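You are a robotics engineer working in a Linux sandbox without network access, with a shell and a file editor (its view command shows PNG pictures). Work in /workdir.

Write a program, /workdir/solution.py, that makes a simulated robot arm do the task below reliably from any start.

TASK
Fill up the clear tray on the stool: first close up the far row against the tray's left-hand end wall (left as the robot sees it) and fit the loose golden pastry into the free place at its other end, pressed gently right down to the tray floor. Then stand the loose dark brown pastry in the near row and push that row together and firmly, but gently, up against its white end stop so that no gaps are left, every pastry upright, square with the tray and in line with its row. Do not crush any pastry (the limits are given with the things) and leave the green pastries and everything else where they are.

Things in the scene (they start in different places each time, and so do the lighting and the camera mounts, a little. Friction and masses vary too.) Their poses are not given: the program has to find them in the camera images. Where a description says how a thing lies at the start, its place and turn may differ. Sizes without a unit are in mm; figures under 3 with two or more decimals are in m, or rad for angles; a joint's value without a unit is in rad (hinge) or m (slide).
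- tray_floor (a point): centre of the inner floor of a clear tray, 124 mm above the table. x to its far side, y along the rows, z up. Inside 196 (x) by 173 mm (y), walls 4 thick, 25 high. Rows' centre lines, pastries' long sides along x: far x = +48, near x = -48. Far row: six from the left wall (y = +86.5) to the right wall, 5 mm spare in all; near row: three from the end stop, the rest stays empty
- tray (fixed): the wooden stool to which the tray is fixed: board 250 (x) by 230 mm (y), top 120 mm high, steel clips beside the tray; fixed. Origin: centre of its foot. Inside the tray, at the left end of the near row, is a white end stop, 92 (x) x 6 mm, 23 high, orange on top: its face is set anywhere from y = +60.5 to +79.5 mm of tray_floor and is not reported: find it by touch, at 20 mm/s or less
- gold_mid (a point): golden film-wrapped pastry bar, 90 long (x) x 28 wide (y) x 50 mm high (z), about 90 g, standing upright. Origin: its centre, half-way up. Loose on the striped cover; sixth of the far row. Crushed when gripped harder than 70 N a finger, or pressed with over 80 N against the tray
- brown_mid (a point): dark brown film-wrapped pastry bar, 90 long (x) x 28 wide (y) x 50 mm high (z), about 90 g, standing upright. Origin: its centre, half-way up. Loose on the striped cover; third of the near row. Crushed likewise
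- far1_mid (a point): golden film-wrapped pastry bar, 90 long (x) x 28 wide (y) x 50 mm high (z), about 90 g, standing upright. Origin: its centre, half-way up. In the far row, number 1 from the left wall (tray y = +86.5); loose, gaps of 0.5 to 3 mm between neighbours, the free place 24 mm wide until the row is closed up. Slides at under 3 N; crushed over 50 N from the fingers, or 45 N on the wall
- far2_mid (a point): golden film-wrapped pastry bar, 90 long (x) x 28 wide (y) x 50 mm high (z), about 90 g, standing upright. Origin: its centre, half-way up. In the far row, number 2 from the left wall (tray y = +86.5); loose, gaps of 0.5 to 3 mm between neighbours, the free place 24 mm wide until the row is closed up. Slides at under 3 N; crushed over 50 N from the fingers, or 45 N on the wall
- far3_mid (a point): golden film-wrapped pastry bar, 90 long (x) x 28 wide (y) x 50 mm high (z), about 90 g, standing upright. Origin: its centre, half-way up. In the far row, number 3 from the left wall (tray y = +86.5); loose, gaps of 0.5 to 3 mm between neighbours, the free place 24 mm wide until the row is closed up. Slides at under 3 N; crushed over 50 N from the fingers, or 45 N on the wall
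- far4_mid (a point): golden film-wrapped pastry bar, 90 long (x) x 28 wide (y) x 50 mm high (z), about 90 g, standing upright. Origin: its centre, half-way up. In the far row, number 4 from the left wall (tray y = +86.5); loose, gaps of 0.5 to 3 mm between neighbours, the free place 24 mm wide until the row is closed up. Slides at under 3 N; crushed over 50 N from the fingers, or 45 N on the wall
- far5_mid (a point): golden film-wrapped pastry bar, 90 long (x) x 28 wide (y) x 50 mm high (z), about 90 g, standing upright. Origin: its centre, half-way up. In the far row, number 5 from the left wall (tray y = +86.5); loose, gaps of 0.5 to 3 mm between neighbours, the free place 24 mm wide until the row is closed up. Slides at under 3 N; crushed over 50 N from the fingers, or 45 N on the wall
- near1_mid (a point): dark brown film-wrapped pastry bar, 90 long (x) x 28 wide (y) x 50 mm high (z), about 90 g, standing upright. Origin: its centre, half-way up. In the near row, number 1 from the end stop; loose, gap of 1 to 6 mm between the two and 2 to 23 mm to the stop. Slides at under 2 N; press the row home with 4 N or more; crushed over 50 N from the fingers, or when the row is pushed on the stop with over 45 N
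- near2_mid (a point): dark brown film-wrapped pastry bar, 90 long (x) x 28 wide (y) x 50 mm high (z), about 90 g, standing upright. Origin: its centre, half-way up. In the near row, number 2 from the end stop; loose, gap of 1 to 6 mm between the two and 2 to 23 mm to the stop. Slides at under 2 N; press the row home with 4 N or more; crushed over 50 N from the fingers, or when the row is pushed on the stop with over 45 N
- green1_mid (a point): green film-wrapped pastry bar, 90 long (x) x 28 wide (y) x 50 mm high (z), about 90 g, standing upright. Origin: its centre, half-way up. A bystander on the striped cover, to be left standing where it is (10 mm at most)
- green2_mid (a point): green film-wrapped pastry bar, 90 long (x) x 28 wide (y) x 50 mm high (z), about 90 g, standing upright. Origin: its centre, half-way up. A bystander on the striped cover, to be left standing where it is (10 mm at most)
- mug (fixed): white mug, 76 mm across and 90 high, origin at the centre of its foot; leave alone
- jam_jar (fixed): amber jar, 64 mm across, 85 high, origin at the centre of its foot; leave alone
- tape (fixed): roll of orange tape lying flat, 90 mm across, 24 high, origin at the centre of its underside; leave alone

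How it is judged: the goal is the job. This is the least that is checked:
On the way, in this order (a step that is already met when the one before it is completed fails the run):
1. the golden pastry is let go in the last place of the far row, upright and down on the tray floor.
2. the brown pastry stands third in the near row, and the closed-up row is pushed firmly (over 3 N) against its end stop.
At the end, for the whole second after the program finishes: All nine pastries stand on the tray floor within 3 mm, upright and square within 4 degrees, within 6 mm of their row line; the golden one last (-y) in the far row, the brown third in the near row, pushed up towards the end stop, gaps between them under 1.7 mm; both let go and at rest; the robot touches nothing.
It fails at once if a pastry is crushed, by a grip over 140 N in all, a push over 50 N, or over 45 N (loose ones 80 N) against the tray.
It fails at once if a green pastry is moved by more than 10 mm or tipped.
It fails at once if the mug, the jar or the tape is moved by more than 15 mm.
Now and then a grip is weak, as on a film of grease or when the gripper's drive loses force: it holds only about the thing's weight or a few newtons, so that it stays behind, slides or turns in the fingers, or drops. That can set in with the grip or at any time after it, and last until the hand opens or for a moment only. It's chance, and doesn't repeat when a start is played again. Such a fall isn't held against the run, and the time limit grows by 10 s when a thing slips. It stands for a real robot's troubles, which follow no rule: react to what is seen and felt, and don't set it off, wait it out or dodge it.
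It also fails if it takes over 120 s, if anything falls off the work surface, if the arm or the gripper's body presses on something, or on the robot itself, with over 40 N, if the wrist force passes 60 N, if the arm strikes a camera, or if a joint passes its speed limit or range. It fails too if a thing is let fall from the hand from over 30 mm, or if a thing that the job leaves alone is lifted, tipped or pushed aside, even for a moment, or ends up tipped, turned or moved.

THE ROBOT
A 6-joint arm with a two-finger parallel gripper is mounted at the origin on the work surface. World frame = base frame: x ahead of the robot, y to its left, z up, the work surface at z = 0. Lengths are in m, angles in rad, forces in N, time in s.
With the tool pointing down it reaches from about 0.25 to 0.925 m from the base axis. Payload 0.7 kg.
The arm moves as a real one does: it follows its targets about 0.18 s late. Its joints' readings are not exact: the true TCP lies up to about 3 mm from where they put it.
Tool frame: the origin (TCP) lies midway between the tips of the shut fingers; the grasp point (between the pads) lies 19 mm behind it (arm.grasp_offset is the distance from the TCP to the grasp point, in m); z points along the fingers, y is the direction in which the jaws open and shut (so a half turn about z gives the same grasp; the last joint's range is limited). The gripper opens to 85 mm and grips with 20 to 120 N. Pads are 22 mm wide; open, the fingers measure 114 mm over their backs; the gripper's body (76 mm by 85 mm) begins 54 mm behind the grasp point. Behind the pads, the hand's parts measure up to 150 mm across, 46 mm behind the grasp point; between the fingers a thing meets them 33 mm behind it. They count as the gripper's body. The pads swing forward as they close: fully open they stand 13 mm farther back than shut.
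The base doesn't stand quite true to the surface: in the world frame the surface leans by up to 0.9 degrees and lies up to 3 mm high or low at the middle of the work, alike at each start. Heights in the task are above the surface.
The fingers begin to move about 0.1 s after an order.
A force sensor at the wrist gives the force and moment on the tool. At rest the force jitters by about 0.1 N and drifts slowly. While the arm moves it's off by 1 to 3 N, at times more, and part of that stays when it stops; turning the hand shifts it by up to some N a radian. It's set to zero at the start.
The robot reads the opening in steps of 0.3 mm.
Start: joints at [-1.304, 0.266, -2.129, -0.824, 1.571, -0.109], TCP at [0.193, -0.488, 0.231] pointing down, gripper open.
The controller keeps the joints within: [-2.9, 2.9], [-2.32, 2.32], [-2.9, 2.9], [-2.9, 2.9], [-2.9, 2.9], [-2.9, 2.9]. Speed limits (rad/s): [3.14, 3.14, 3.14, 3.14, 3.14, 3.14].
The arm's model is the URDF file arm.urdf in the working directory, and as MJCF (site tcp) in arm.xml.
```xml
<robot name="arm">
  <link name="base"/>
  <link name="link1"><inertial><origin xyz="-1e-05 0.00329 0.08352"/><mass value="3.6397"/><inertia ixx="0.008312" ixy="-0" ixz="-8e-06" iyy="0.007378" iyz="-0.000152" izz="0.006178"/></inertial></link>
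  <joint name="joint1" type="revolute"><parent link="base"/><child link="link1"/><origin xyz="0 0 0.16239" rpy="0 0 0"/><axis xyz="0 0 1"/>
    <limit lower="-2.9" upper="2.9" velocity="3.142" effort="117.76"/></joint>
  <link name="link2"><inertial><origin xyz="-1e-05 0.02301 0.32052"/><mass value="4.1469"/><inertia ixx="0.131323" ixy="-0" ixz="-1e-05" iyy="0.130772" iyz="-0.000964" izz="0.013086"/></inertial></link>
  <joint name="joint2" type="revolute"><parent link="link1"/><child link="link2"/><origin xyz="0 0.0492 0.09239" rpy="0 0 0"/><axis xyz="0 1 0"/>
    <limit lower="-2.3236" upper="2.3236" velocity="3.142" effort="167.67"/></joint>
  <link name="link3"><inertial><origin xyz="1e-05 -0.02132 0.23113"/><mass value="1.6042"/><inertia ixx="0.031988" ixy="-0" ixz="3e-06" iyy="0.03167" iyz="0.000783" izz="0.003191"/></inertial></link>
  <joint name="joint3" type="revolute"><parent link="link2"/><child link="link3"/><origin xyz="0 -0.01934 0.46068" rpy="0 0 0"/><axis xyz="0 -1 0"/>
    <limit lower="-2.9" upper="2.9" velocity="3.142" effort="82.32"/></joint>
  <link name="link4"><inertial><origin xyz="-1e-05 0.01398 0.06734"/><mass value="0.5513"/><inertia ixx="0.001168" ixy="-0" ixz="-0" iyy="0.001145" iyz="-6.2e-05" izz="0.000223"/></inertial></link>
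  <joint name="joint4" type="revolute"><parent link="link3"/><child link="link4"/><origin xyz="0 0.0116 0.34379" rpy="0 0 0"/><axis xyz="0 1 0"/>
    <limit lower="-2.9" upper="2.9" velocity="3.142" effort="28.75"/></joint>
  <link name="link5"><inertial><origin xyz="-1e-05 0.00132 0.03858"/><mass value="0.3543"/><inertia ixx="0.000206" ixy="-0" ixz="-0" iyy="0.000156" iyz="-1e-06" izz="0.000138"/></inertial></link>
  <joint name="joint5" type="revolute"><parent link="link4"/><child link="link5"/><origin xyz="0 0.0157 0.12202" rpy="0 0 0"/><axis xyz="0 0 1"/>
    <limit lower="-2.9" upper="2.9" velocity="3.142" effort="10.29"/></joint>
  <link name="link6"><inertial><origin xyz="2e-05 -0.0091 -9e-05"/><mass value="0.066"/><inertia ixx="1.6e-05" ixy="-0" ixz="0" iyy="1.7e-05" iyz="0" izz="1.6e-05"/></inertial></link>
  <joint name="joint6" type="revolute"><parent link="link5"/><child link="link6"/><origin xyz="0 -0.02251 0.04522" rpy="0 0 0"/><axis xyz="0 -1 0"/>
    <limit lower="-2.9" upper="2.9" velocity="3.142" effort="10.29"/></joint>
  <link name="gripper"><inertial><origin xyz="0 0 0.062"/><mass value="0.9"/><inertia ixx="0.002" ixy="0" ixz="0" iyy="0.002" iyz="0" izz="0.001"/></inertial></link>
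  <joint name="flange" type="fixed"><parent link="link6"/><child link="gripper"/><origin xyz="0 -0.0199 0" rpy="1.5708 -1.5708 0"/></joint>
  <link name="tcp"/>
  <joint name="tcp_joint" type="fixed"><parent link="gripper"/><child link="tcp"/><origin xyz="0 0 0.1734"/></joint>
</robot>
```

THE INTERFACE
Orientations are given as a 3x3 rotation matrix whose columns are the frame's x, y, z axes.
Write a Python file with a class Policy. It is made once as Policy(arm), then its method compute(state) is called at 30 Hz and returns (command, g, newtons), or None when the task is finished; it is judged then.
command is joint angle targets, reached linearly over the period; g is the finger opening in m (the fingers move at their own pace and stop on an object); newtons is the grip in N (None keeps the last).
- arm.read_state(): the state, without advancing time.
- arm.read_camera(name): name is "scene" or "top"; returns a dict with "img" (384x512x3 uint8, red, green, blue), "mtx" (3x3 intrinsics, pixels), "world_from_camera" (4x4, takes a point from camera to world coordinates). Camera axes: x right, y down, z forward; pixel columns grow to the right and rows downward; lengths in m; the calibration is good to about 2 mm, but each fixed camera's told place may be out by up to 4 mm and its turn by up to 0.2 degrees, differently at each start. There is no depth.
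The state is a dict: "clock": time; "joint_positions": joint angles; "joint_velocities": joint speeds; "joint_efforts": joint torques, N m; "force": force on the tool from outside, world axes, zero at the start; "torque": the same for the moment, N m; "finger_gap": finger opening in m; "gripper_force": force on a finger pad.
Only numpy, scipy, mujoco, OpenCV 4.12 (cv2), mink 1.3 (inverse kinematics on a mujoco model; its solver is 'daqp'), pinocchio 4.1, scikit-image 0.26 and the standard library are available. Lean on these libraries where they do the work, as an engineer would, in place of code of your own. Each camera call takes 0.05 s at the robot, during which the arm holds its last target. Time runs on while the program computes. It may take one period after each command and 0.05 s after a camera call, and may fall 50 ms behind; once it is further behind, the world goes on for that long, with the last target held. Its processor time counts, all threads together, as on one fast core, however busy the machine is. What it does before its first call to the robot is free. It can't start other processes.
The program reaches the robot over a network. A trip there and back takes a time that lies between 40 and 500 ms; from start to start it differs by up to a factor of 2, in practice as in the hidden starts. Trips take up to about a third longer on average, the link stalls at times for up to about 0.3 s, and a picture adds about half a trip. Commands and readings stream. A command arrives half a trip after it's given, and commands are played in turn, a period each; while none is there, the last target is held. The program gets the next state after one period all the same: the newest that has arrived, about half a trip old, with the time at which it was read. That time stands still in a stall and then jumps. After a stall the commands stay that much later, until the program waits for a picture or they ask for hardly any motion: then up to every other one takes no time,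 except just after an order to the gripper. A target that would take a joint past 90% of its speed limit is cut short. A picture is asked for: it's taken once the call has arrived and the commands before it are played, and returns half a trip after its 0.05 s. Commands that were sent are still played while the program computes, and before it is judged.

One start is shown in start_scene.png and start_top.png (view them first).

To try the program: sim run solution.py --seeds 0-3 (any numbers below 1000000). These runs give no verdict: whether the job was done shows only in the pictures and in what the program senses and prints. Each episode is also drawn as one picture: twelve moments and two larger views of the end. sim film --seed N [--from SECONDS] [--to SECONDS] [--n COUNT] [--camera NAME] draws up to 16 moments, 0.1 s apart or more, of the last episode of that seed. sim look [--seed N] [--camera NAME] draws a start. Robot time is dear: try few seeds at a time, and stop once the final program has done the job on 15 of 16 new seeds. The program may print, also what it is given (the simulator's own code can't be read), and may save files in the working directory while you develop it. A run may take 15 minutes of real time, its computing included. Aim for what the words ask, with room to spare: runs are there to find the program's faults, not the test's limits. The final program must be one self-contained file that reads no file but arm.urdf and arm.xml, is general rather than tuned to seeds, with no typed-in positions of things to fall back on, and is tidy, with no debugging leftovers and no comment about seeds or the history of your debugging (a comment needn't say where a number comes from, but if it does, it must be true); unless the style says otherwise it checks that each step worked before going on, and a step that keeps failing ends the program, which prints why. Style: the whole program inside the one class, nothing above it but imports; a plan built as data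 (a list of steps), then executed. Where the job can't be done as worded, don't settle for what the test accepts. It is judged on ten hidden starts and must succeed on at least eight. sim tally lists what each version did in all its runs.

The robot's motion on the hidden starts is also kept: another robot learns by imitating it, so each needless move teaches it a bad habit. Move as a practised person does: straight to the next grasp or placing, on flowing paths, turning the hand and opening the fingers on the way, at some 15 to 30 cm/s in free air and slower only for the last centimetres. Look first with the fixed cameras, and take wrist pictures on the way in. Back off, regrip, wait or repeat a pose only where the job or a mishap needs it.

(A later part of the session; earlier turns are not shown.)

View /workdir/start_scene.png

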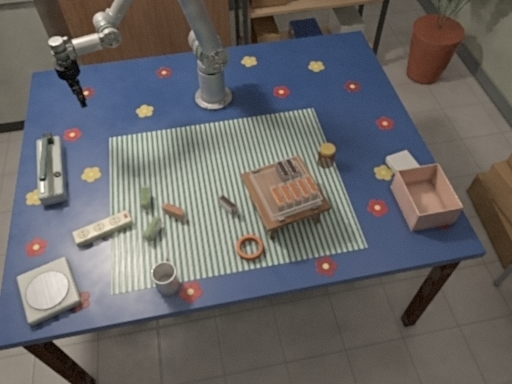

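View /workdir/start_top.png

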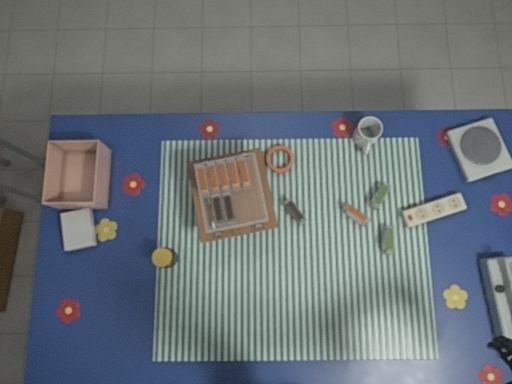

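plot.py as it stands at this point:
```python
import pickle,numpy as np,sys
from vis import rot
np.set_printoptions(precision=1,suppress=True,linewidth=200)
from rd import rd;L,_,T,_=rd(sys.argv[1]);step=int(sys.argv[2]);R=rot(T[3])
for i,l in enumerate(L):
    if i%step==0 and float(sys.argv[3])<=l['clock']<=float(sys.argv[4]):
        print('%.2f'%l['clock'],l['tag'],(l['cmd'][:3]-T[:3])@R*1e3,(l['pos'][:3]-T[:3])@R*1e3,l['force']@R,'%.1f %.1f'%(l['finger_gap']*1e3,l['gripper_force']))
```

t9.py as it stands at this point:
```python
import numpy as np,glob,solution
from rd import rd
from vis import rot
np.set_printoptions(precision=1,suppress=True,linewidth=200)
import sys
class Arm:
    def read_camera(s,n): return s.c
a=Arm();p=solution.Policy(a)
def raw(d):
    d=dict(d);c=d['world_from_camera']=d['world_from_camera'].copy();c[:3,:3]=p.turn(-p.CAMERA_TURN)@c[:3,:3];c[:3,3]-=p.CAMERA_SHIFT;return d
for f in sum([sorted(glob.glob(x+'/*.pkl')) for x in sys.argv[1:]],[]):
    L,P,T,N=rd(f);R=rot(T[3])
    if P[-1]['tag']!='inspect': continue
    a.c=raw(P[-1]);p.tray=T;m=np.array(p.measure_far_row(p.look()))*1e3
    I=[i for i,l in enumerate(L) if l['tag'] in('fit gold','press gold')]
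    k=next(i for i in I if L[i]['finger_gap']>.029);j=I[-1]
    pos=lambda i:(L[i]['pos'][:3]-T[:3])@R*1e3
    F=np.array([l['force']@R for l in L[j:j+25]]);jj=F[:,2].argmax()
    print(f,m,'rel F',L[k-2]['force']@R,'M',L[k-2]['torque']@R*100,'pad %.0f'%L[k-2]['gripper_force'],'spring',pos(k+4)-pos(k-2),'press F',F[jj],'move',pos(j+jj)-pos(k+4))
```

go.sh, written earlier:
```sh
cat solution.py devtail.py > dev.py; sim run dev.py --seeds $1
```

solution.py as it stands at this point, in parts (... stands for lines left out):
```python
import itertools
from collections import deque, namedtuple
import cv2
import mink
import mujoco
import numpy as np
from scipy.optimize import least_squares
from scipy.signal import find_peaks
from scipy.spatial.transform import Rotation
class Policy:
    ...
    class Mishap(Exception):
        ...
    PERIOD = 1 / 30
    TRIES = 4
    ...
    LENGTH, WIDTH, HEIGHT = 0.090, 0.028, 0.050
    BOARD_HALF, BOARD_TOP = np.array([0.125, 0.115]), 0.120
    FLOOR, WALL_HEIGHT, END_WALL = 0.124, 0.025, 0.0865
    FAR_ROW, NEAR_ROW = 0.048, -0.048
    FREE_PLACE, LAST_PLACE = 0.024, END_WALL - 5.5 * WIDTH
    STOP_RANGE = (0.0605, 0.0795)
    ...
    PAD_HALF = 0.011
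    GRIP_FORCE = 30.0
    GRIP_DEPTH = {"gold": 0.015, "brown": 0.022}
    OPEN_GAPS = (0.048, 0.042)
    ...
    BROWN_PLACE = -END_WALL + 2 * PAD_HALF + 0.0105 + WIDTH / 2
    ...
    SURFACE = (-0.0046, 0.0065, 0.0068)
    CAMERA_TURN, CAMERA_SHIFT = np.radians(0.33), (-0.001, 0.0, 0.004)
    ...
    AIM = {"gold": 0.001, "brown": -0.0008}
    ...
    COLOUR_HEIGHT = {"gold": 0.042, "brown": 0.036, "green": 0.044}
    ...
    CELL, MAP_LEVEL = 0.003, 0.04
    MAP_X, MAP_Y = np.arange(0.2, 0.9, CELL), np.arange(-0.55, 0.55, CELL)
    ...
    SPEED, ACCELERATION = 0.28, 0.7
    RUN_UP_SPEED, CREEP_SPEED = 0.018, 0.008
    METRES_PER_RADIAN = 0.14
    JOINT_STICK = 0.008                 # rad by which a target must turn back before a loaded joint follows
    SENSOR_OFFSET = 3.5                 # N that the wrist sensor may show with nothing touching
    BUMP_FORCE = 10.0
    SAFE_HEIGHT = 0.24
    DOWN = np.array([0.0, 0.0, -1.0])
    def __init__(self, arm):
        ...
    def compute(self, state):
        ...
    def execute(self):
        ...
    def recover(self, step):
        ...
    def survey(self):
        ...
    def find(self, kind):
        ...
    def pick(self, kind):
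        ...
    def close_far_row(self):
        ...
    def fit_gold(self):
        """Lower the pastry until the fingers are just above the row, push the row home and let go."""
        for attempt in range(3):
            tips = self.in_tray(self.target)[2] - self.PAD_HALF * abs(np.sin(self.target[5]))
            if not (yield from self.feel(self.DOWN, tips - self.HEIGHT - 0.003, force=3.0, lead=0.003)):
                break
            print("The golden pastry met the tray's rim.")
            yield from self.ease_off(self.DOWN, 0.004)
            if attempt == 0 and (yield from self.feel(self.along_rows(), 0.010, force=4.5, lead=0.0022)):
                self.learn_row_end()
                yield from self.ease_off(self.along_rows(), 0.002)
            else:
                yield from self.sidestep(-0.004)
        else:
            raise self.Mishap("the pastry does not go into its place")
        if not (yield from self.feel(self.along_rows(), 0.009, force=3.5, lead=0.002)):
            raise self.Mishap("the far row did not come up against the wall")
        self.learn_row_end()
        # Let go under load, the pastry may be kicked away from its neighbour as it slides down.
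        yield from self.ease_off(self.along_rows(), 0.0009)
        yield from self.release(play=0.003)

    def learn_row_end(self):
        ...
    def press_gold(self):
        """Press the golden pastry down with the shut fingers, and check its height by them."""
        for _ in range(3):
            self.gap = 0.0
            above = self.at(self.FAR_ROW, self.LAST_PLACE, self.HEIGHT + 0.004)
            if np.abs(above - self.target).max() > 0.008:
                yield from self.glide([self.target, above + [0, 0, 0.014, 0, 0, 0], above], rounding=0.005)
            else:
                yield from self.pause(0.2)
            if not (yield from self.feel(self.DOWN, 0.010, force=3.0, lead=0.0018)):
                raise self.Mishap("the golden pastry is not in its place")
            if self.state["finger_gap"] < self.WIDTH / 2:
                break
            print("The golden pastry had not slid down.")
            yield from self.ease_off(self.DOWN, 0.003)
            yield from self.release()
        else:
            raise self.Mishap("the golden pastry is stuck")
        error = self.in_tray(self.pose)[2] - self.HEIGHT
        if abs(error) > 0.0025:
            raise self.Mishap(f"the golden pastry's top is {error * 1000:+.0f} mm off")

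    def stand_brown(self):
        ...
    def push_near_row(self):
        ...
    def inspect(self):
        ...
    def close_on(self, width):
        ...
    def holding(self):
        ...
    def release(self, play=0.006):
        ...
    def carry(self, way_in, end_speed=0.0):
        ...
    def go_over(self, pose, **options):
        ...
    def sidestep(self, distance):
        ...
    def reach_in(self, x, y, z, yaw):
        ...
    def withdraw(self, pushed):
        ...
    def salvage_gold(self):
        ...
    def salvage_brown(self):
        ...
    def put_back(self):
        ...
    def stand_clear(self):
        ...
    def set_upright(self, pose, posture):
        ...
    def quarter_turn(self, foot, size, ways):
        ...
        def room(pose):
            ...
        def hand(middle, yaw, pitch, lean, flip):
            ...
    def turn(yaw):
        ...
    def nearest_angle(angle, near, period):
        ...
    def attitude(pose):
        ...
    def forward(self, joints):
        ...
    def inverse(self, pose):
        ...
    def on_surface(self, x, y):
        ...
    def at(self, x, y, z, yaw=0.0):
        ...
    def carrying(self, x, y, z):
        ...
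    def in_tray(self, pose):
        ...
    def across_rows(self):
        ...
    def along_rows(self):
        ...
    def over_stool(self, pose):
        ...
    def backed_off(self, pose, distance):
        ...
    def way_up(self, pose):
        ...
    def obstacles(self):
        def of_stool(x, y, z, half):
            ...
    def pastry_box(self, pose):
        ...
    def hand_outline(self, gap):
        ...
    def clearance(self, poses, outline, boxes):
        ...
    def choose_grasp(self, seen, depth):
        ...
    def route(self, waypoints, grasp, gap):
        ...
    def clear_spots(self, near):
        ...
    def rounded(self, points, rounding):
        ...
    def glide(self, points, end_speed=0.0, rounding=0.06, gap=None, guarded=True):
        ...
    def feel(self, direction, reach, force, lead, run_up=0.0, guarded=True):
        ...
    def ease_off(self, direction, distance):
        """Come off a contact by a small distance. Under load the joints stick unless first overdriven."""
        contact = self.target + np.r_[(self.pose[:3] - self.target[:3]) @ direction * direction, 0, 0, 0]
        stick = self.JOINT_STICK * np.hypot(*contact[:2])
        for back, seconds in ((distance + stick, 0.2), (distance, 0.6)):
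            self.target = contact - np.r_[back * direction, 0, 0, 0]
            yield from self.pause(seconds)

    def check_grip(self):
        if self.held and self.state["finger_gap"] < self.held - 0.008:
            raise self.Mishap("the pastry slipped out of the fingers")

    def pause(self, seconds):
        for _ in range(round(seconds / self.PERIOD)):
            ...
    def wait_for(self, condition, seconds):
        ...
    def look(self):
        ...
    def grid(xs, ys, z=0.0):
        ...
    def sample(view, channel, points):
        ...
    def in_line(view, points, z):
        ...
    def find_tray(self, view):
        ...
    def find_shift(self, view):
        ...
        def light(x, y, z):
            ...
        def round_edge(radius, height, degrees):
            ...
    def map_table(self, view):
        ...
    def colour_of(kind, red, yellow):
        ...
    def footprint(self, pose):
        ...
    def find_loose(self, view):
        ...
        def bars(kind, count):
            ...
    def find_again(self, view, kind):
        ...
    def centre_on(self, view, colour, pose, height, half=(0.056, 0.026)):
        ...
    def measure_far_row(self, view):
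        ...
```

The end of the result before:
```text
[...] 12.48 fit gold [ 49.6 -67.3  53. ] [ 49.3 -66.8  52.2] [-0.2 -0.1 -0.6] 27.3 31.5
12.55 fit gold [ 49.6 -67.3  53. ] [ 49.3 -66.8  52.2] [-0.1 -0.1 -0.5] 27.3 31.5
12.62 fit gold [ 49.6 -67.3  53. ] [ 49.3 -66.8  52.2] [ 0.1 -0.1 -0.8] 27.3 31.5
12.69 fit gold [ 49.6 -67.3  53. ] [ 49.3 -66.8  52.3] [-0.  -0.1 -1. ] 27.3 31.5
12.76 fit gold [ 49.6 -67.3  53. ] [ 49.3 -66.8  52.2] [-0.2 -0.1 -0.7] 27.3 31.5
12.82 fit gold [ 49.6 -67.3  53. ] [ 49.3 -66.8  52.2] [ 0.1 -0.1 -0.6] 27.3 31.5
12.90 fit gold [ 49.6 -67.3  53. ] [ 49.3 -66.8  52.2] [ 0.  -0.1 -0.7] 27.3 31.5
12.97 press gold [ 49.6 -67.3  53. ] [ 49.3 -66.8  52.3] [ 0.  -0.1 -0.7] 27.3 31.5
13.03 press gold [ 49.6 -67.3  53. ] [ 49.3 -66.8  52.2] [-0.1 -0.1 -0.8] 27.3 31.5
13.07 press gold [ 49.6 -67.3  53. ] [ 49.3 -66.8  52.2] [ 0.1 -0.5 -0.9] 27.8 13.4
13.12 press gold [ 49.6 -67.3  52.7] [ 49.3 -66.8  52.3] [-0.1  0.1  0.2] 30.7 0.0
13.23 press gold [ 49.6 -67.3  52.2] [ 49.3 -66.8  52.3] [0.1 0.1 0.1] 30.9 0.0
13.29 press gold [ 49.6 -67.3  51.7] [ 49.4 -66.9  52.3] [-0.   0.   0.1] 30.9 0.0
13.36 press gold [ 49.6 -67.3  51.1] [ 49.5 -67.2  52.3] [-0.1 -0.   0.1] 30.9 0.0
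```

```bash
cd /workdir && python plot.py 527_236 2 12.4 15.4 | cut -c1-130; python plot.py 527_236 3 19.5 27 | cut -c1-130; python plot.py 527_236 6 34 48 | cut -c1-130; python ev.py 3
```

View /workdir/z1.png

View /workdir/pics/film_72_148.png

```text
12.44 fit gold [ 45.5 -65.9  53. ] [ 45.2 -65.4  52.5] [ 1.3 -0.2 -0.3] 27.3 31.2
12.47 fit gold [ 45.5 -65.9  53. ] [ 45.2 -65.4  52.5] [ 1.4 -0.  -0.6] 27.3 31.2
12.52 fit gold [ 45.5 -65.9  53. ] [ 45.2 -65.4  52.5] [ 1.2  0.  -0.6] 27.3 31.2
12.64 fit gold [ 45.5 -65.9  53. ] [ 45.2 -65.4  52.5] [ 1.3  0.  -0.7] 27.3 31.2
12.67 fit gold [ 45.5 -65.9  53. ] [ 45.2 -65.4  52.5] [ 1.2 -0.1 -0.5] 27.3 31.2
12.73 press gold [ 45.5 -65.9  53. ] [ 45.2 -65.4  52.5] [ 1.3 -0.2 -0.5] 27.3 31.2
12.84 press gold [ 45.5 -65.9  53. ] [ 45.2 -65.4  52.5] [ 1.  -0.   0.2] 29.6 0.0
12.85 press gold [ 45.5 -65.9  53. ] [ 45.2 -65.4  52.5] [ 1.2 -0.3  0.5] 30.2 0.0
12.85 press gold [ 45.5 -65.9  52.7] [ 45.2 -65.4  52.5] [ 1.2 -0.3  0.5] 30.2 0.0
13.03 press gold [ 45.5 -65.9  52.2] [ 45.2 -65.4  52.5] [ 1.3 -0.3  0.1] 30.9 0.0
13.06 press gold [ 45.5 -65.9  51.7] [ 45.2 -65.4  52.5] [ 1.2 -0.2  0.3] 30.9 0.0
13.18 press gold [ 45.5 -65.9  51.1] [ 45.2 -65.4  52.5] [ 1.1 -0.2  0.1] 30.9 0.0
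13.22 press gold [ 45.5 -65.9  50.7] [ 45.2 -65.4  52.5] [ 1.2 -0.1  0.1] 30.9 0.0
13.26 press gold [ 45.5 -65.9  50.7] [ 45.2 -65.4  52.5] [ 1.2 -0.3  0.1] 30.9 0.0
13.38 press gold [ 45.5 -65.9  50.7] [ 45.2 -65.5  52.5] [ 1.3 -0.2  0.2] 14.0 0.0
13.45 press gold [ 45.5 -65.9  50.6] [ 45.3 -65.8  52.5] [ 1.1 -0.1  0.1] 3.9 0.0
13.50 press gold [ 45.5 -65.9  50.5] [ 45.3 -65.9  52.5] [ 1.3 -0.3 -0. ] 0.3 0.0
13.56 press gold [ 45.5 -65.9  50.4] [ 45.3 -65.9  52.5] [ 1.3 -0.2  0.2] 0.0 0.0
13.63 press gold [ 45.5 -65.9  50.2] [ 45.3 -66.   52.5] [ 1.  -0.2  0. ] 0.0 0.0
13.72 press gold [ 45.5 -65.9  50.1] [ 45.6 -65.9  52.7] [ 1.1 -0.1  0.2] 0.0 0.0
13.78 press gold [ 45.5 -65.9  50.1] [ 46.  -65.9  53. ] [1. 0. 0.] 0.0 0.0
13.83 press gold [ 45.5 -65.9  50.1] [ 46.1 -65.9  53.1] [ 1.3  0.1 -0.1] 0.0 0.0
13.90 press gold [ 45.5 -65.9  50.1] [ 46.3 -65.9  53.1] [ 1.2 -0.   0.1] 0.0 0.0
13.97 press gold [ 45.5 -65.9  50.1] [ 46.3 -65.9  52.6] [ 1.3 -0.1  0.3] 0.0 0.0
14.03 press gold [ 45.5 -65.9  49.8] [ 46.4 -65.9  52.1] [1.5 0.  0.5] 0.0 0.0
14.11 press gold [ 45.5 -65.9  49.4] [ 46.3 -65.9  51.4] [ 0.8 -0.4  0.3] 0.0 0.0
14.18 press gold [ 45.5 -65.9  48.8] [ 45.9 -65.9  50.8] [ 1.  -0.5  0.2] 0.0 0.0
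14.25 press gold [ 45.5 -65.9  48.5] [ 45.7 -65.9  50.5] [ 1.1 -0.1 -0.1] 0.0 0.0
14.31 press gold [ 45.5 -65.9  48.4] [ 45.7 -65.9  50.4] [ 1.1 -0.2  0.2] 0.0 0.0
14.37 press gold [ 45.5 -65.9  48.4] [ 45.7 -65.9  50.3] [ 1.2 -0.4  0.2] 0.0 0.0
14.43 press gold [ 45.5 -65.9  48.3] [ 45.8 -65.9  50.2] [ 0.3 -0.6  2.2] 0.0 0.9
14.49 press gold [ 45.5 -65.9  48.3] [ 45.9 -65.9  50.2] [-0.1 -0.4  3.4] 0.0 1.6
14.58 pick brown [ 45.5 -65.9  49.9] [ 46.3 -65.9  50.2] [-0.8 -0.7  6.6] 0.0 3.1
14.62 pick brown [ 45.5 -65.9  54.6] [ 46.4 -65.9  50.2] [-0.8 -0.5  7. ] 0.0 3.4
14.68 pick brown [ 45.5 -65.9  62.2] [ 46.5 -65.8  50.2] [-1.  -0.6  7.6] 0.0 3.6
14.77 pick brown [ 45.5 -66.3  68.6] [ 46.7 -65.8  50.2] [-1.2 -0.4  7.5] 0.0 3.8
14.85 pick brown [ 45.7 -69.2  72.8] [ 46.7 -65.8  50.1] [-1.2 -0.7  7.9] 0.0 3.9
14.91 pick brown [ 46.  -75.4  75.7] [ 46.7 -65.8  50.2] [-1.1 -0.7  7.9] 0.0 3.8
14.97 pick brown [ 46.4 -84.8  76.9] [ 46.7 -65.8  50.2] [-1.2 -0.4  7.8] 0.0 3.8
15.00 pick brown [ 47.1 -97.1  76.5] [ 46.7 -65.8  50.2] [ 0.3 -0.6  8.4] 0.0 4.2
15.07 pick brown [  47.8 -112.2   74.6] [ 45.8 -65.9  50.2] [ 2.7 -0.4  6. ] 0.0 3.0
15.18 pick brown [  48.7 -128.8   71.6] [ 42.  -66.3  54. ] [ 0.8  0.2 -0.4] 0.0 0.0
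15.25 pick brown [  49.5 -145.5   68.5] [ 43.1 -67.1  61.1] [ 1.5 -0.1  0.6] 0.0 0.0
15.30 pick brown [  50.4 -162.2   65.4] [ 44.2 -69.   66.2] [1.7 0.  0.7] 0.0 0.0
15.37 pick brown [  51.2 -178.9   62.3] [ 45.5 -73.9  71.5] [1.2 0.5 0.7] 0.0 0.0
19.54 stand brown [  39.9 -412.8   26.6] [  64.6 -511.5   -6.5] [ 0.9 -0.2 -0.5] 27.3 31.5
19.64 stand brown [  34.  -388.2   32.7] [  59.5 -500.1    2.5] [ 0.6  0.1 -0.6] 27.3 31.5
19.75 stand brown [  28.2 -363.7   38.8] [  54.3 -479.7    9.7] [ 0.4  0.4 -0.9] 27.3 31.5
19.85 stand brown [  22.3 -339.1   44.8] [  49.  -456.7   15.8] [ 0.5  0.7 -0.2] 27.3 31.5
19.95 stand brown [  16.5 -314.5   50.9] [  43.5 -432.5   22. ] [ 1.7 -0.  -1.2] 27.3 31.5
20.05 stand brown [  10.6 -290.    57. ] [  37.9 -408.    28.1] [ 1.3  1.1 -0.5] 27.3 31.5
20.15 stand brown [   4.7 -265.4   63.1] [  32.2 -383.5   34.2] [1.3 0.4 0.7] 27.3 31.5
20.25 stand brown [  -1.1 -240.8   69.2] [  26.7 -358.5   40.4] [ 1.2  0.6 -0.4] 27.3 31.5
20.32 stand brown [  -7.  -216.2   75.3] [  22.4 -339.9   45. ] [ 0.9  0.1 -0.9] 27.3 31.5
20.44 stand brown [ -12.8 -191.7   81.3] [  15.7 -311.2   52.1] [ 1.8  1.2 -0.9] 27.3 31.5
20.53 stand brown [ -18.7 -167.1   87.4] [  10.5 -288.6   57.6] [-0.  -0.5 -0.4] 27.3 31.5
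20.62 stand brown [ -24.6 -142.5   93.5] [   5.3 -266.8   62.9] [ 1.1  0.4 -0.8] 27.3 31.5
20.73 stand brown [ -30.4 -117.9   99.6] [  -0.4 -242.4   69. ] [ 1.4 -0.3  0.2] 27.3 31.5
20.82 stand brown [-36.3 -93.4 105.7] [  -5.5 -220.6   74.3] [ 1.6  1.  -0.3] 27.3 31.5
20.93 stand brown [-41.8 -70.1 110.3] [ -11.7 -194.1   80.7] [ 1.7 -0.1 -1.4] 27.3 31.5
21.05 stand brown [-46.  -52.5 110.6] [ -18.4 -165.4   87.7] [ 1.7 -1.  -0.6] 27.3 31.5
21.15 stand brown [-48.6 -41.9 106.2] [ -24.2 -140.7   93.7] [ 0.5 -0.4 -0.7] 27.3 31.5
21.23 stand brown [-49.6 -37.6  97.9] [ -29.  -120.2   98.8] [ 1.4 -0.3 -0.4] 27.3 31.5
21.35 stand brown [-49.5 -37.5  84.7] [-35.2 -91.8 106.4] [ 0.7 -0.   0.1] 27.3 31.5
21.45 stand brown [-49.  -37.5  74. ] [-41.9 -70.5 108.6] [ 0.2  0.  -0.6] 27.3 31.5
21.53 stand brown [-48.1 -37.5  66.8] [-46.2 -56.8 108.5] [2.  0.3 0.2] 27.3 31.5
21.64 stand brown [-47.  -37.5  62.2] [-48.5 -45.4 106.5] [ 0.7  0.3 -0.2] 27.3 31.5
21.73 stand brown [-46.1 -37.5  59. ] [-47.2 -40.8 100.9] [1.1 0.2 0.2] 27.3 31.5
21.84 stand brown [-45.7 -37.5  57.7] [-47.3 -39.4  88.2] [ 0.4 -0.7 -0.5] 27.3 31.5
21.93 stand brown [-45.6 -37.5  57.5] [-47.1 -39.2  78.6] [ 0.8 -0.4 -0.7] 27.3 31.5
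22.02 stand brown [-45.6 -37.5  57.5] [-46.3 -39.2  71.6] [ 1.4 -0.5 -0.6] 27.3 31.5
22.12 stand brown [-45.6 -37.5  57.5] [-45.8 -38.8  65.4] [ 0.9 -0.5 -1.1] 27.3 31.5
22.23 stand brown [-45.6 -37.5  57.5] [-45.6 -38.2  60.9] [ 0.9 -0.2 -0.8] 27.3 31.5
22.34 stand brown [-45.6 -37.5  56.7] [-45.5 -37.8  58.7] [ 1.1 -0.3 -0.5] 27.3 31.5
22.45 stand brown [-45.6 -37.5  55.9] [-45.5 -37.5  58.1] [ 1.  -0.2 -0.2] 27.3 31.5
22.53 stand brown [-45.6 -37.5  55.1] [-45.5 -37.4  57.9] [ 1.   0.1 -0.4] 27.3 31.5
22.61 stand brown [-45.6 -37.5  54.8] [-45.5 -37.4  57.8] [ 0.8  0.  -0.3] 27.3 31.5
22.73 stand brown [-45.6 -37.5  54.4] [-45.6 -37.4  57.3] [ 0.9 -0.1 -0.3] 27.3 31.5
22.82 stand brown [-45.6 -37.5  53.6] [-45.6 -37.4  56.6] [ 1.1 -0.1 -0.2] 27.3 31.5
22.93 stand brown [-45.6 -37.5  52.8] [-45.6 -37.4  55.6] [ 0.8 -0.4 -0.2] 27.3 31.5
23.05 stand brown [-45.6 -37.5  52. ] [-45.7 -37.4  54.9] [ 1.  -0.3 -0.4] 27.3 31.5
23.07 stand brown [-45.6 -37.5  51.8] [-45.7 -37.4  54.8] [ 0.7 -0.3 -0.3] 27.3 31.5
23.24 stand brown [-45.6 -37.5  51.3] [-45.6 -37.4  54. ] [ 1.  -0.2 -0.4] 27.3 31.5
23.35 stand brown [-45.6 -37.5  50.5] [-45.6 -37.4  53.2] [ 0.8 -0.4 -0.2] 27.3 31.5
23.45 stand brown [-45.6 -37.5  49.3] [-45.6 -37.4  52.4] [ 1.4 -0.   0.1] 27.3 31.5
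23.54 stand brown [-45.6 -37.5  47.5] [-45.6 -37.4  52. ] [ 1.1 -0.4 -0.4] 27.3 31.5
23.63 stand brown [-45.6 -37.5  45.7] [-45.6 -37.4  51.5] [ 0.8 -0.4 -0.4] 27.3 31.5
23.72 stand brown [-45.6 -37.5  43.9] [-45.6 -37.4  51. ] [ 1.  -0.4 -0.4] 27.3 31.5
23.79 stand brown [-45.6 -37.5  42.1] [-45.6 -37.4  50.4] [ 0.9 -0.3 -0.2] 27.3 31.5
23.91 stand brown [-45.6 -37.5  40.3] [-45.6 -37.4  48.9] [ 0.8 -0.3 -0.3] 27.3 31.5
23.99 stand brown [-45.6 -37.5  38.5] [-45.6 -37.4  47.8] [ 1.1 -0.1 -0.1] 27.3 31.5
24.15 stand brown [-45.6 -37.5  36.7] [-45.5 -37.4  45.2] [ 2.  -0.2 -0.2] 27.3 31.5
24.25 stand brown [-45.6 -37.5  34.9] [-45.5 -37.4  43.5] [ 1.6  0.1 -0.3] 27.3 31.5
24.34 stand brown [-45.6 -37.5  33.1] [-45.5 -37.4  41.8] [ 2.  -0.2 -0.2] 27.3 31.5
24.45 stand brown [-45.6 -37.5  31.3] [-45.5 -37.4  39.9] [ 2.3 -0.  -0. ] 27.3 31.5
24.52 stand brown [-45.6 -37.5  30.5] [-45.5 -37.4  38.6] [ 2.4 -0.4 -0. ] 27.3 31.5
24.60 stand brown [-45.6 -37.5  30.5] [-45.5 -37.4  37.2] [ 2.5 -0.3  0.1] 27.3 31.5
24.75 stand brown [-45.6 -37.5  30.5] [-45.4 -37.4  34.5] [ 2.7 -0.1  0.1] 27.3 31.5
24.82 stand brown [-45.6 -37.5  30.5] [-45.4 -37.4  33.2] [ 3.3 -0.3  0.2] 27.3 31.5
24.94 stand brown [-45.6 -37.5  29.9] [-45.4 -37.4  31.4] [ 4.  -0.3  0.3] 27.3 31.4
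24.98 stand brown [-45.6 -37.5  29.3] [-45.4 -37.4  31.1] [ 4.  -0.2  0.2] 27.3 31.4
25.14 stand brown [-45.6 -37.5  28.9] [-45.4 -37.4  30.7] [ 4.1 -0.3  0.2] 27.3 31.4
25.14 stand brown [-45.6 -37.5  28.9] [-45.4 -37.4  30.7] [ 4.1 -0.3  0.2] 27.3 31.4
25.31 stand brown [-45.6 -37.5  28.8] [-45.4 -37.4  30.6] [ 4.4 -0.2  0.7] 27.3 31.4
25.40 stand brown [-45.6 -37.5  28.4] [-45.4 -37.4  30.2] [ 4.7 -0.2  0.4] 27.3 31.4
25.55 stand brown [-45.6 -37.5  28. ] [-45.4 -37.4  29.8] [ 5.1 -0.3  0.6] 27.3 31.4
25.64 stand brown [-45.6 -37.5  27.7] [-45.4 -37.4  29.5] [ 5.4 -0.4  0.8] 27.3 31.4
25.74 stand brown [-45.6 -37.5  27.4] [-45.4 -37.4  29.2] [ 5.7 -0.2  0.9] 27.3 31.4
25.79 stand brown [-45.6 -37.5  27.3] [-45.4 -37.4  29.1] [ 5.7 -0.2  1.1] 27.3 31.4
25.79 stand brown [-45.6 -37.5  27.3] [-45.4 -37.4  29.1] [ 5.7 -0.2  1.1] 27.3 31.4
26.05 stand brown [-45.6 -37.5  28.7] [-45.3 -37.4  28.7] [ 3.  -1.1  7.1] 27.3 32.3
26.15 stand brown [-45.6 -37.5  28.7] [-45.3 -37.4  28.7] [ 2.2 -1.3  8.5] 27.3 32.5
26.21 stand brown [-45.6 -37.5  28.7] [-45.2 -37.4  28.7] [ 1.9 -1.5  8.8] 27.3 32.5
26.34 push near row [-45.6 -37.5  29.5] [-45.2 -37.4  28.7] [ 0.9 -1.5 10.1] 27.3 32.7
26.45 push near row [-45.6 -37.5  34.9] [-45.5 -37.5  28.3] [ 0.9  0.2 -0.3] 29.9 0.0
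26.54 push near row [-45.6 -37.5  47.8] [-46.4 -37.6  27.4] [ 1.  -0.3  0.5] 34.1 0.0
26.65 push near row [-45.6 -37.7  60.4] [-46.6 -37.7  26.9] [ 1.  -0.4  0.5] 34.1 0.0
26.73 push near row [-45.7 -38.8  64. ] [-46.8 -37.7  26.7] [ 1.  -0.   0.7] 34.1 0.0
26.84 push near row [-45.9 -40.8  64. ] [-47.8 -38.   27.1] [ 1.1 -0.1 -0.2] 34.1 0.0
26.93 push near row [-46.1 -43.9  64. ] [-48.9 -38.2  32.9] [ 1.1  0.1 -0.3] 34.1 0.0
34.02 push near row [-49.6 -43.5  84.1] [-47.7 -26.8  15.6] [ 1.1  0.9 -0.6] 0.0 0.0
34.19 push near row [-54.6 -78.3  89.3] [-51.3 -31.7  38. ] [0.9 0.5 0. ] 0.0 0.0
34.44 push near row [ -62.2 -131.4   94.5] [-51.  -38.2  75.5] [1.  1.8 0.8] 0.0 0.0
34.64 push near row [ -67.  -164.8   97.8] [-50.8 -66.7  88.6] [1.8 1.9 0.4] 0.0 0.0
34.85 push near row [ -69.2 -180.    99.3] [ -57.8 -117.8   94. ] [1.1 1.1 0.2] 0.0 0.0
34.88 push near row [ -70.1 -186.4   99.9] [ -58.9 -125.7   94.9] [ 1.5  0.7 -0.2] 0.0 0.0
35.23 inspect [ -70.2 -187.5  100. ] [ -67.  -173.    99.1] [0.7 0.4 0.1] 0.0 0.0
35.97 inspect [ -67.7 -180.7   98.1] [ -70.2 -187.3  100. ] [1.4 1.  0.4] 0.0 0.0
36.17 inspect [ -60.1 -160.6   92.2] [ -70.2 -187.3  100. ] [1.3 1.1 0.2] 0.0 0.0
36.39 inspect [ -49.9 -133.7   84.5] [ -70.1 -183.6   99. ] [1.1 0.9 0.4] 0.0 0.0
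36.58 inspect [ -39.8 -106.9   76.7] [ -65.6 -168.1   93.6] [1.  0.6 0.7] 0.0 0.0
36.79 inspect [-30.  -80.9  69.2] [ -55.7 -142.8   86.3] [1.3 0.6 0.6] 0.0 0.0
36.93 inspect [-24.3 -65.7  64.2] [ -48.4 -124.3   81. ] [ 2.4 -0.4  1.2] 0.0 0.0
37.18 inspect [-23.2 -63.   43.4] [-35.8 -91.8  71.5] [ 1.3  0.2 -0.1] 0.0 0.0
37.38 inspect [-23.2 -63.   27.8] [-29.1 -74.4  66. ] [ 1.1 -0.2  0.3] 0.0 0.0
37.59 inspect [-23.2 -63.   21.1] [-22.6 -67.4  51.9] [ 1.  -0.6  0.8] 0.0 0.0
37.78 inspect [-21.4 -63.   20. ] [-22.7 -65.9  33.7] [0.9 0.1 0.1] 0.0 0.0
37.98 inspect [-17.8 -63.   20. ] [-23.1 -64.   23.5] [1.  0.5 0.1] 0.0 0.0
38.17 inspect [-14.2 -63.   20. ] [-23.2 -63.3  20.1] [ 0.9 -0.3 -0.1] 0.0 0.0
38.39 inspect [-11.2 -63.   20. ] [-19.9 -62.8  19.5] [ 1.3 -0.2  0.4] 0.0 0.0
38.58 inspect [-11.2 -63.   20. ] [-15.9 -62.3  19.9] [ 0.8 -0.3  0.2] 0.0 0.0
38.79 inspect [-10.2 -63.   20. ] [-12.3 -61.8  19.9] [ 1.2 -0.6  0.1] 0.0 0.1
38.98 inspect [ -8.7 -63.   20. ] [-11.7 -61.8  20. ] [ 1.1 -0.3  0.4] 0.0 0.1
39.19 inspect [ -8.2 -63.   20. ] [-10.9 -61.7  20. ] [ 0.8 -0.6  0.2] 0.0 0.1
39.38 inspect [ -8.2 -63.   20. ] [ -9.4 -62.2  20. ] [ 0.6 -0.4  0.1] 0.0 0.1
39.59 inspect [ -9.8 -63.   20. ] [ -8.4 -62.8  20. ] [ 1.  -0.1  0.1] 0.0 0.1
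39.74 inspect [-22.1 -63.   24.7] [ -8.3 -62.9  20. ] [ 0.7 -0.2  0.4] 0.0 0.1
39.99 inspect [-24.2 -63.   56.9] [ -8.3 -63.   20. ] [ 1.3 -0.2  0.8] 0.0 0.0
40.18 inspect [-26.6 -69.3  82.3] [-18.1 -64.2  20.6] [ 0.7 -0.  -0.6] 0.0 0.0
40.39 inspect [-37.2 -98.   89.2] [-26.  -65.2  45.3] [ 0.9 -0.5 -0.3] 0.0 0.0
40.58 inspect [ -54.3 -144.2   94.8] [-27.4 -66.5  72.8] [1.  0.1 0.6] 0.0 0.0
40.79 inspect [ -64.  -170.6   98. ] [-32.2 -89.1  88.6] [1.3 0.2 0.8] 0.0 0.0
40.98 inspect [ -68.4 -182.4   99.4] [ -47.2 -129.9   93.8] [1.4 0.1 0.5] 0.0 0.0
41.19 inspect [ -70.1 -187.1  100. ] [ -59.7 -163.1   98. ] [ 0.8 -0.3  0.6] 0.0 0.0
41.38 inspect [ -65.9 -184.2   98.7] [ -65.9 -177.4   99.1] [ 0.9 -0.5  0.2] 0.0 0.0
41.58 inspect [ -49.5 -171.9   93.7] [ -69.1 -184.9   99.8] [ 0.7 -0.1  0.4] 0.0 0.0
41.76 inspect [ -24.9 -153.5   86.2] [ -69.6 -186.5   99.9] [ 1.3 -0.5  0.4] 0.0 0.0
41.92 inspect [  -0.2 -134.9   78.6] [ -65.3 -184.    98. ] [ 1.2 -0.8  0.4] 0.0 0.0
42.16 inspect [  24.5 -116.4   71.1] [ -42.7 -167.7   91. ] [1.6 0.4 0. ] 0.0 0.0
42.38 inspect [  42.3 -103.    65.7] [ -15.7 -148.3   83.3] [1.  0.5 0. ] 0.0 0.0
42.58 inspect [ 47.8 -99.   52.1] [  10.8 -129.3   76.1] [ 1.7  0.8 -0.2] 0.0 0.0
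42.77 inspect [ 47.8 -99.   36.6] [  31.6 -113.9   69.6] [ 1.   1.2 -0. ] 0.0 0.0
42.98 inspect [ 47.8 -99.   30.1] [  42.6 -105.1   60.7] [1.6 1.1 0.2] 0.0 0.0
43.17 inspect [ 47.8 -97.2  29. ] [  48.4 -102.1   46.6] [1.5 0.8 0.6] 0.0 0.0
43.38 inspect [ 47.8 -93.6  29. ] [ 48.2 -99.9  33.7] [ 1.1  1.3 -0.2] 0.0 0.0
43.58 inspect [ 47.8 -93.   29. ] [ 48.  -98.6  29.7] [1.  1.  0.3] 0.0 0.0
43.74 inspect [ 47.8 -93.   29. ] [ 47.6 -95.9  29.1] [1.5 1.5 0.4] 0.0 0.0
43.98 inspect [ 47.8 -91.6  29. ] [ 47.1 -93.2  28.6] [1.1 1.2 0.4] 0.0 0.0
44.17 inspect [ 47.8 -90.9  29. ] [ 47.1 -93.1  28.5] [1.1 1.2 0.6] 0.0 0.0
44.38 inspect [ 47.8 -90.   29. ] [ 46.9 -92.2  28.4] [1.  1.1 0.5] 0.0 0.1
44.59 inspect [ 47.8 -88.8  29. ] [ 47.  -91.   28.4] [1.3 1.1 0.1] 0.0 0.1
44.78 inspect [ 47.8 -88.3  29. ] [ 47.7 -90.5  28.9] [0.9 0.9 0.4] 0.0 0.1
44.97 inspect [ 47.8 -87.6  29. ] [ 48.  -89.8  29.1] [ 1.7 -2.3  0.2] 0.0 1.7
45.12 inspect [ 47.8 -93.7  29. ] [ 48.2 -89.5  29.3] [ 2.  -5.5  0.2] 0.0 3.3
45.34 inspect [  47.8 -103.1   41.4] [ 48.3 -89.5  29.3] [ 1.9 -7.3  0.5] 0.0 4.2
45.59 inspect [  46.7 -104.2   74.1] [ 48.4 -89.9  29.3] [ 0.8  1.  -0.3] 0.0 0.3
45.79 inspect [  31.3 -115.2   87.1] [ 45.6 -98.5  35.2] [ 0.7  1.3 -1.8] 0.0 0.0
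45.98 inspect [  -5.9 -141.6   91.8] [  46.  -101.8   64.5] [1.6 0.3 0.7] 0.0 0.0
46.18 inspect [ -42.4 -167.7   96.5] [  38.5 -110.5   85.1] [2.3 1.2 1.1] 0.0 0.0
46.32 inspect [ -60.  -180.1   98.7] [  18.  -124.4   88.1] [1.1 1.3 0.1] 0.0 0.0
46.56 inspect [ -67.8 -185.8   99.7] [ -27.6 -157.5   95.1] [0.7 1.2 0.4] 0.0 0.0
46.79 inspect [ -70.2 -187.5  100. ] [ -53.4 -175.8   98.4] [0.4 1.1 0.4] 0.0 0.0
530_227 t 34 gold x [-2.  -1.8 -0.8  0.4  0.  -2.3] pitch [27.9 28.1 27.9 28.4 28.2] | brown x [-1.2 -1.9 -1. ] pitch [28.2 28.4]
466_226 t 44 gold x [-0.3  0.5  1.3 -2.2  0.7 -1.6] pitch [27.8 28.  28.4 28.9 29.6] | brown x [-0.5  0.   0.5] pitch [26.5 26.9]
527_236 t 47 gold x [ 0.   0.5  1.9  2.1 -0.6 -8.7] pitch [28.  28.  28.3 27.8 30.2] | brown x [-1.9 -1.7 -3. ] pitch [27.6 28.2]
```

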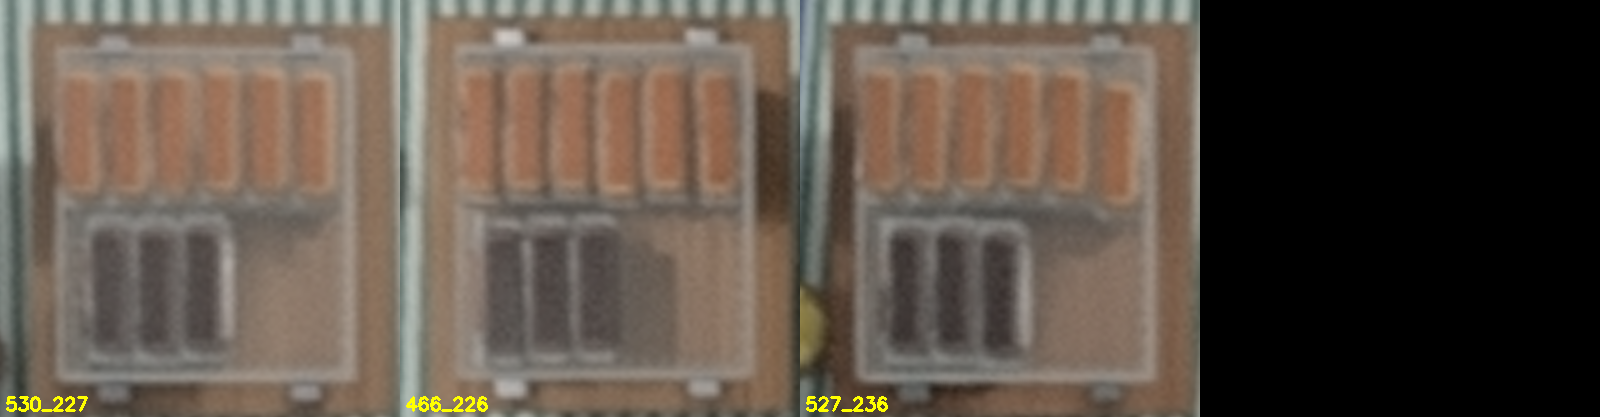

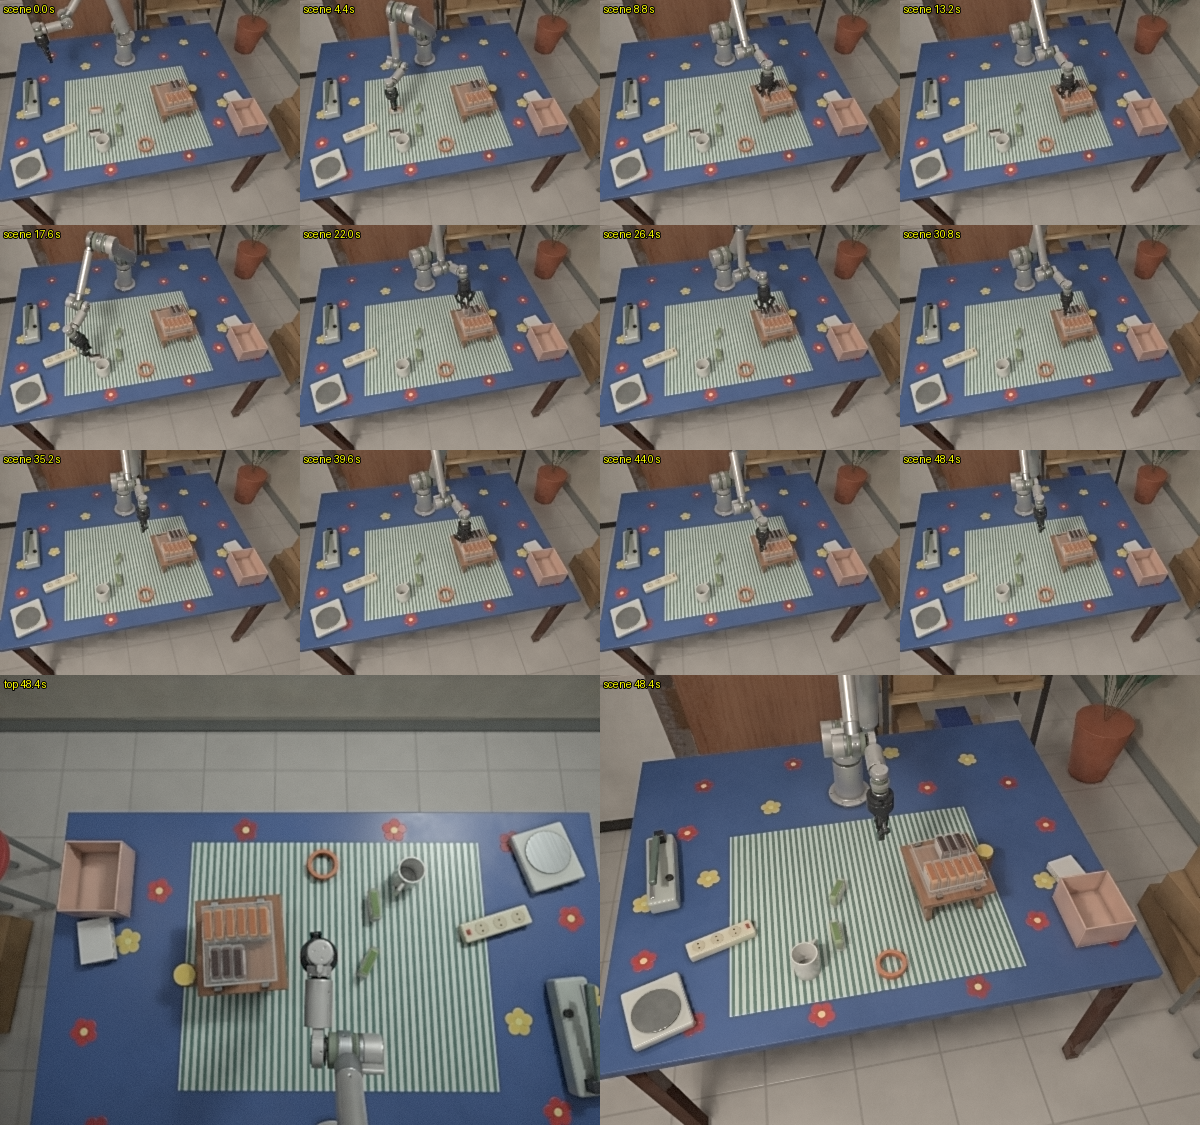

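```bash
cd /workdir && python - <<'E'
s=open('solution.py').read()
def sub(a,b):
    global s
    assert s.count(a)==1,a; s=s.replace(a,b)
sub("self.along_rows(), 0.0009)","self.along_rows(), 0.0006)")
sub("""        error = self.in_tray(self.pose)[2] - self.HEIGHT
""","""        error = self.in_tray(self.pose)[2] - self.HEIGHT
        yield from self.lift_off()
""")
sub("""    def check_grip(""",'''    def lift_off(self):
        """Come off a press with the shoulder alone: it sticks, and the other joints would drag the tips sideways."""
        joints = self.aimed.q.copy()
        for _ in range(4):
            joints[1] -= self.JOINT_STICK / 2
            self.target = self.forward(joints)
            yield
        yield from self.pause(0.1)

    def check_grip(''')
open('solution.py','w').write(s)
E
sh go.sh 24,148,26; python t9.py runs;  python plot.py 527_236 1 14.2 15.4 | cut -c1-130
```

```text
seed 24: ran (39.07 s, 0.22 s of it while the program computed)
  peaks (forces smoothed over 0.04 s; joint_speed as a share of its limit): {'wrist_N': 19.75, 'joint_speed': 0.61}
  printed:
      log 466_226
      gap, x [1.3 1.5]  | pick gold 4.5s shift [ 3.5 -6. ] | fit gold 13.7s shift [ 3.4 -4.1] | press gold 15.8s | stand brown 26.8s
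    The tray is filled.
seed 148: ran (42.96 s, 0.23 s of it while the program computed)
  peaks (forces smoothed over 0.04 s; joint_speed as a share of its limit): {'wrist_N': 14.72, 'joint_speed': 0.63}
  printed:
      log 527_236
      tilt [  0. -20.]
      gap, x [ 3.  -0.2]  | pick gold 4.4s shift [-0.5  3. ] | fit gold 12.8s shift [-0.5  2.5] | press gold 15.0s | stand brown 26.8s
    The far row has a gap.
    The tray is filled.
seed 26: ran (32.89 s, 0.28 s of it while the program computed)
  peaks (forces smoothed over 0.04 s; joint_speed as a share of its limit): {'wrist_N': 15.3, 'joint_speed': 0.63}
  printed:
      log 548_91
      gap, x [0.5 4. ]  | pick gold 4.2s shift [ 5. -0.] | fit gold 11.3s shift [5.  0.3] | press gold 12.8s | stand brown 21.7s
    The tray is filled.
seed 24 drawn, picture: /workdir/pics/film_75_24.png
seed 26 drawn, picture: /workdir/pics/film_75_26.png
seed 148 drawn, picture: /workdir/pics/film_75_148.png
3 run
runs/466_226.pkl [1.3 1.5] rel F [-0.2 -0.7 -1.1] M [-0.3  1.   1.2] pad 31 spring [ 0. -0.  0.] press F [-1.7 -1.   8. ] move [ 0.7  1.2 -2.9]
runs/527_236.pkl [ 3.  -0.2] rel F [ 1.  -0.8 -0.5] M [-10.6   6.2  -0.4] pad 31 spring [0. 0. 0.] press F [-1.1 -0.8  8.1] move [ 1.5 -0.4 -2.3]
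runs/530_227.pkl [ 0.5 -2.5] rel F [ 0.1 -0.5 -0.9] M [-0.   0.7 -0.1] pad 13 spring [ 0.1 -0.2  0. ] press F [-2.6 -0.4  8.4] move [ 1.3 -0.2 -2.2]
runs/548_91.pkl [0.5 4. ] rel F [ 0.1  0.1 -1.1] M [ 1.2 -0.  -1.3] pad 31 spring [0. 0. 0.] press F [-9.4  1.6 12. ] move [-0.   0.  -3.1]
runs/591_157.pkl [ 0.8 -3.1] rel F [ 0.1 -9.2  0.5] M [-188.2    1.8   27.4] pad 31 spring [ 0.1  1.3 -0. ] press F [-0.2  0.2  7.8] move [ 0.9 -0.4 -3.1]
14.22 press gold [ 45.4 -65.6  49.7] [ 46.5 -65.6  51.7] [ 1.2 -0.1  0.1] 0.0 0.0
14.25 press gold [ 45.4 -65.6  49.6] [ 46.5 -65.6  51.5] [ 1.  -0.1 -0. ] 0.0 0.0
14.28 press gold [ 45.4 -65.6  49.5] [ 46.5 -65.6  51.4] [ 0.9 -0.3  0.2] 0.0 0.0
14.32 press gold [ 45.4 -65.6  49.4] [ 46.5 -65.6  51.3] [ 1.1 -0.4  0.2] 0.0 0.0
14.34 press gold [ 45.4 -65.6  49.4] [ 46.4 -65.6  51.2] [ 1.  -0.4  0.3] 0.0 0.0
14.38 press gold [ 45.4 -65.6  49.2] [ 46.2 -65.6  51. ] [ 1.1 -0.4  0.4] 0.0 0.0
14.41 press gold [ 45.4 -65.6  49. ] [ 46.  -65.6  50.8] [ 1.1 -0.2  0.3] 0.0 0.0
14.43 press gold [ 45.4 -65.6  48.9] [ 45.9 -65.6  50.7] [ 0.9 -0.4  0.4] 0.0 0.0
14.47 press gold [ 45.4 -65.6  48.8] [ 45.8 -65.7  50.6] [ 1.1 -0.1  0.1] 0.0 0.0
14.50 press gold [ 45.4 -65.6  48.7] [ 45.7 -65.7  50.5] [ 1.1 -0.1  0.4] 0.0 0.0
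14.56 press gold [ 45.4 -65.6  48.5] [ 45.6 -65.7  50.3] [ 0.9 -0.3  0.4] 0.0 0.0
14.59 press gold [ 45.4 -65.6  48.4] [ 45.7 -65.7  50.2] [ 0.2 -0.2  1.4] 0.0 0.6
14.62 press gold [ 45.4 -65.6  48.4] [ 45.8 -65.7  50.2] [ 0.5 -0.4  1.9] 0.0 0.8
14.62 press gold [ 45.4 -65.6  48.4] [ 45.8 -65.7  50.2] [ 0.5 -0.4  1.9] 0.0 0.8
14.65 press gold [ 45.4 -65.6  48.4] [ 45.8 -65.7  50.2] [ 0.4 -0.4  2.3] 0.0 1.0
14.68 press gold [ 45.4 -65.6  48.4] [ 45.9 -65.7  50.2] [ 0.1 -0.4  2.8] 0.0 1.3
14.74 press gold [ 45.4 -65.6  48.4] [ 46.  -65.6  50.2] [-0.1 -0.4  3.7] 0.0 1.8
14.78 press gold [ 45.8 -65.6  50.8] [ 46.  -65.6  50.2] [-0.4 -0.4  4.5] 0.0 2.2
14.81 press gold [ 46.1 -65.5  53.2] [ 46.1 -65.6  50.2] [-0.9 -0.5  5.3] 0.0 2.6
14.86 press gold [ 46.4 -65.5  55.6] [ 46.2 -65.6  50.2] [-0.9 -0.4  6.3] 0.0 3.1
14.89 press gold [ 46.7 -65.5  58. ] [ 46.3 -65.6  50.2] [-1.1 -0.7  6.7] 0.0 3.3
14.91 press gold [ 46.7 -65.5  58. ] [ 46.4 -65.6  50.2] [-1.  -0.8  7. ] 0.0 3.4
14.94 press gold [ 46.7 -65.5  58. ] [ 46.4 -65.6  50.2] [-0.9 -0.7  7.2] 0.0 3.6
14.97 press gold [ 46.7 -65.5  58. ] [ 46.5 -65.6  50.2] [-1.2 -0.7  7.8] 0.0 3.7
15.00 pick brown [ 46.7 -65.5  58.8] [ 46.5 -65.6  50.2] [-1.1 -0.7  7.7] 0.0 3.8
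15.01 pick brown [ 46.7 -65.5  59.6] [ 46.5 -65.6  50.2] [-1.3 -0.6  7.8] 0.0 3.8
15.04 pick brown [ 46.7 -65.5  61.6] [ 46.6 -65.6  50.2] [-1.4 -0.4  7.8] 0.0 3.8
15.07 pick brown [ 46.7 -65.5  64.3] [ 46.6 -65.6  50.2] [-1.1 -0.8  8.1] 0.0 3.9
15.16 pick brown [ 46.7 -65.5  67.8] [ 46.6 -65.6  50.2] [-1.2 -0.5  8. ] 0.0 3.8
15.19 pick brown [ 46.7 -65.5  71.9] [ 46.6 -65.6  50.2] [-1.3 -0.7  7.9] 0.0 3.8
15.22 pick brown [ 46.7 -65.5  75.5] [ 46.6 -65.6  50.2] [ 1.7 -0.4  2.3] 0.0 1.0
15.26 pick brown [ 46.7 -65.9  78.3] [ 46.3 -65.6  50.4] [ 1.1 -0.3  0.3] 0.0 0.0
15.28 pick brown [ 46.7 -67.   80.6] [ 46.1 -65.6  50.7] [ 0.8 -0.4 -0.1] 0.0 0.0
15.31 pick brown [ 46.8 -68.8  82.5] [ 46.  -65.6  51.1] [ 1.1 -0.3  0.2] 0.0 0.0
15.34 pick brown [ 47.  -71.4  84. ] [ 46.  -65.6  52. ] [ 1.  -0.3 -0. ] 0.0 0.0
15.38 pick brown [ 47.1 -75.   85.2] [ 46.1 -65.6  53. ] [ 1.2 -0.2  0.1] 0.0 0.0
```

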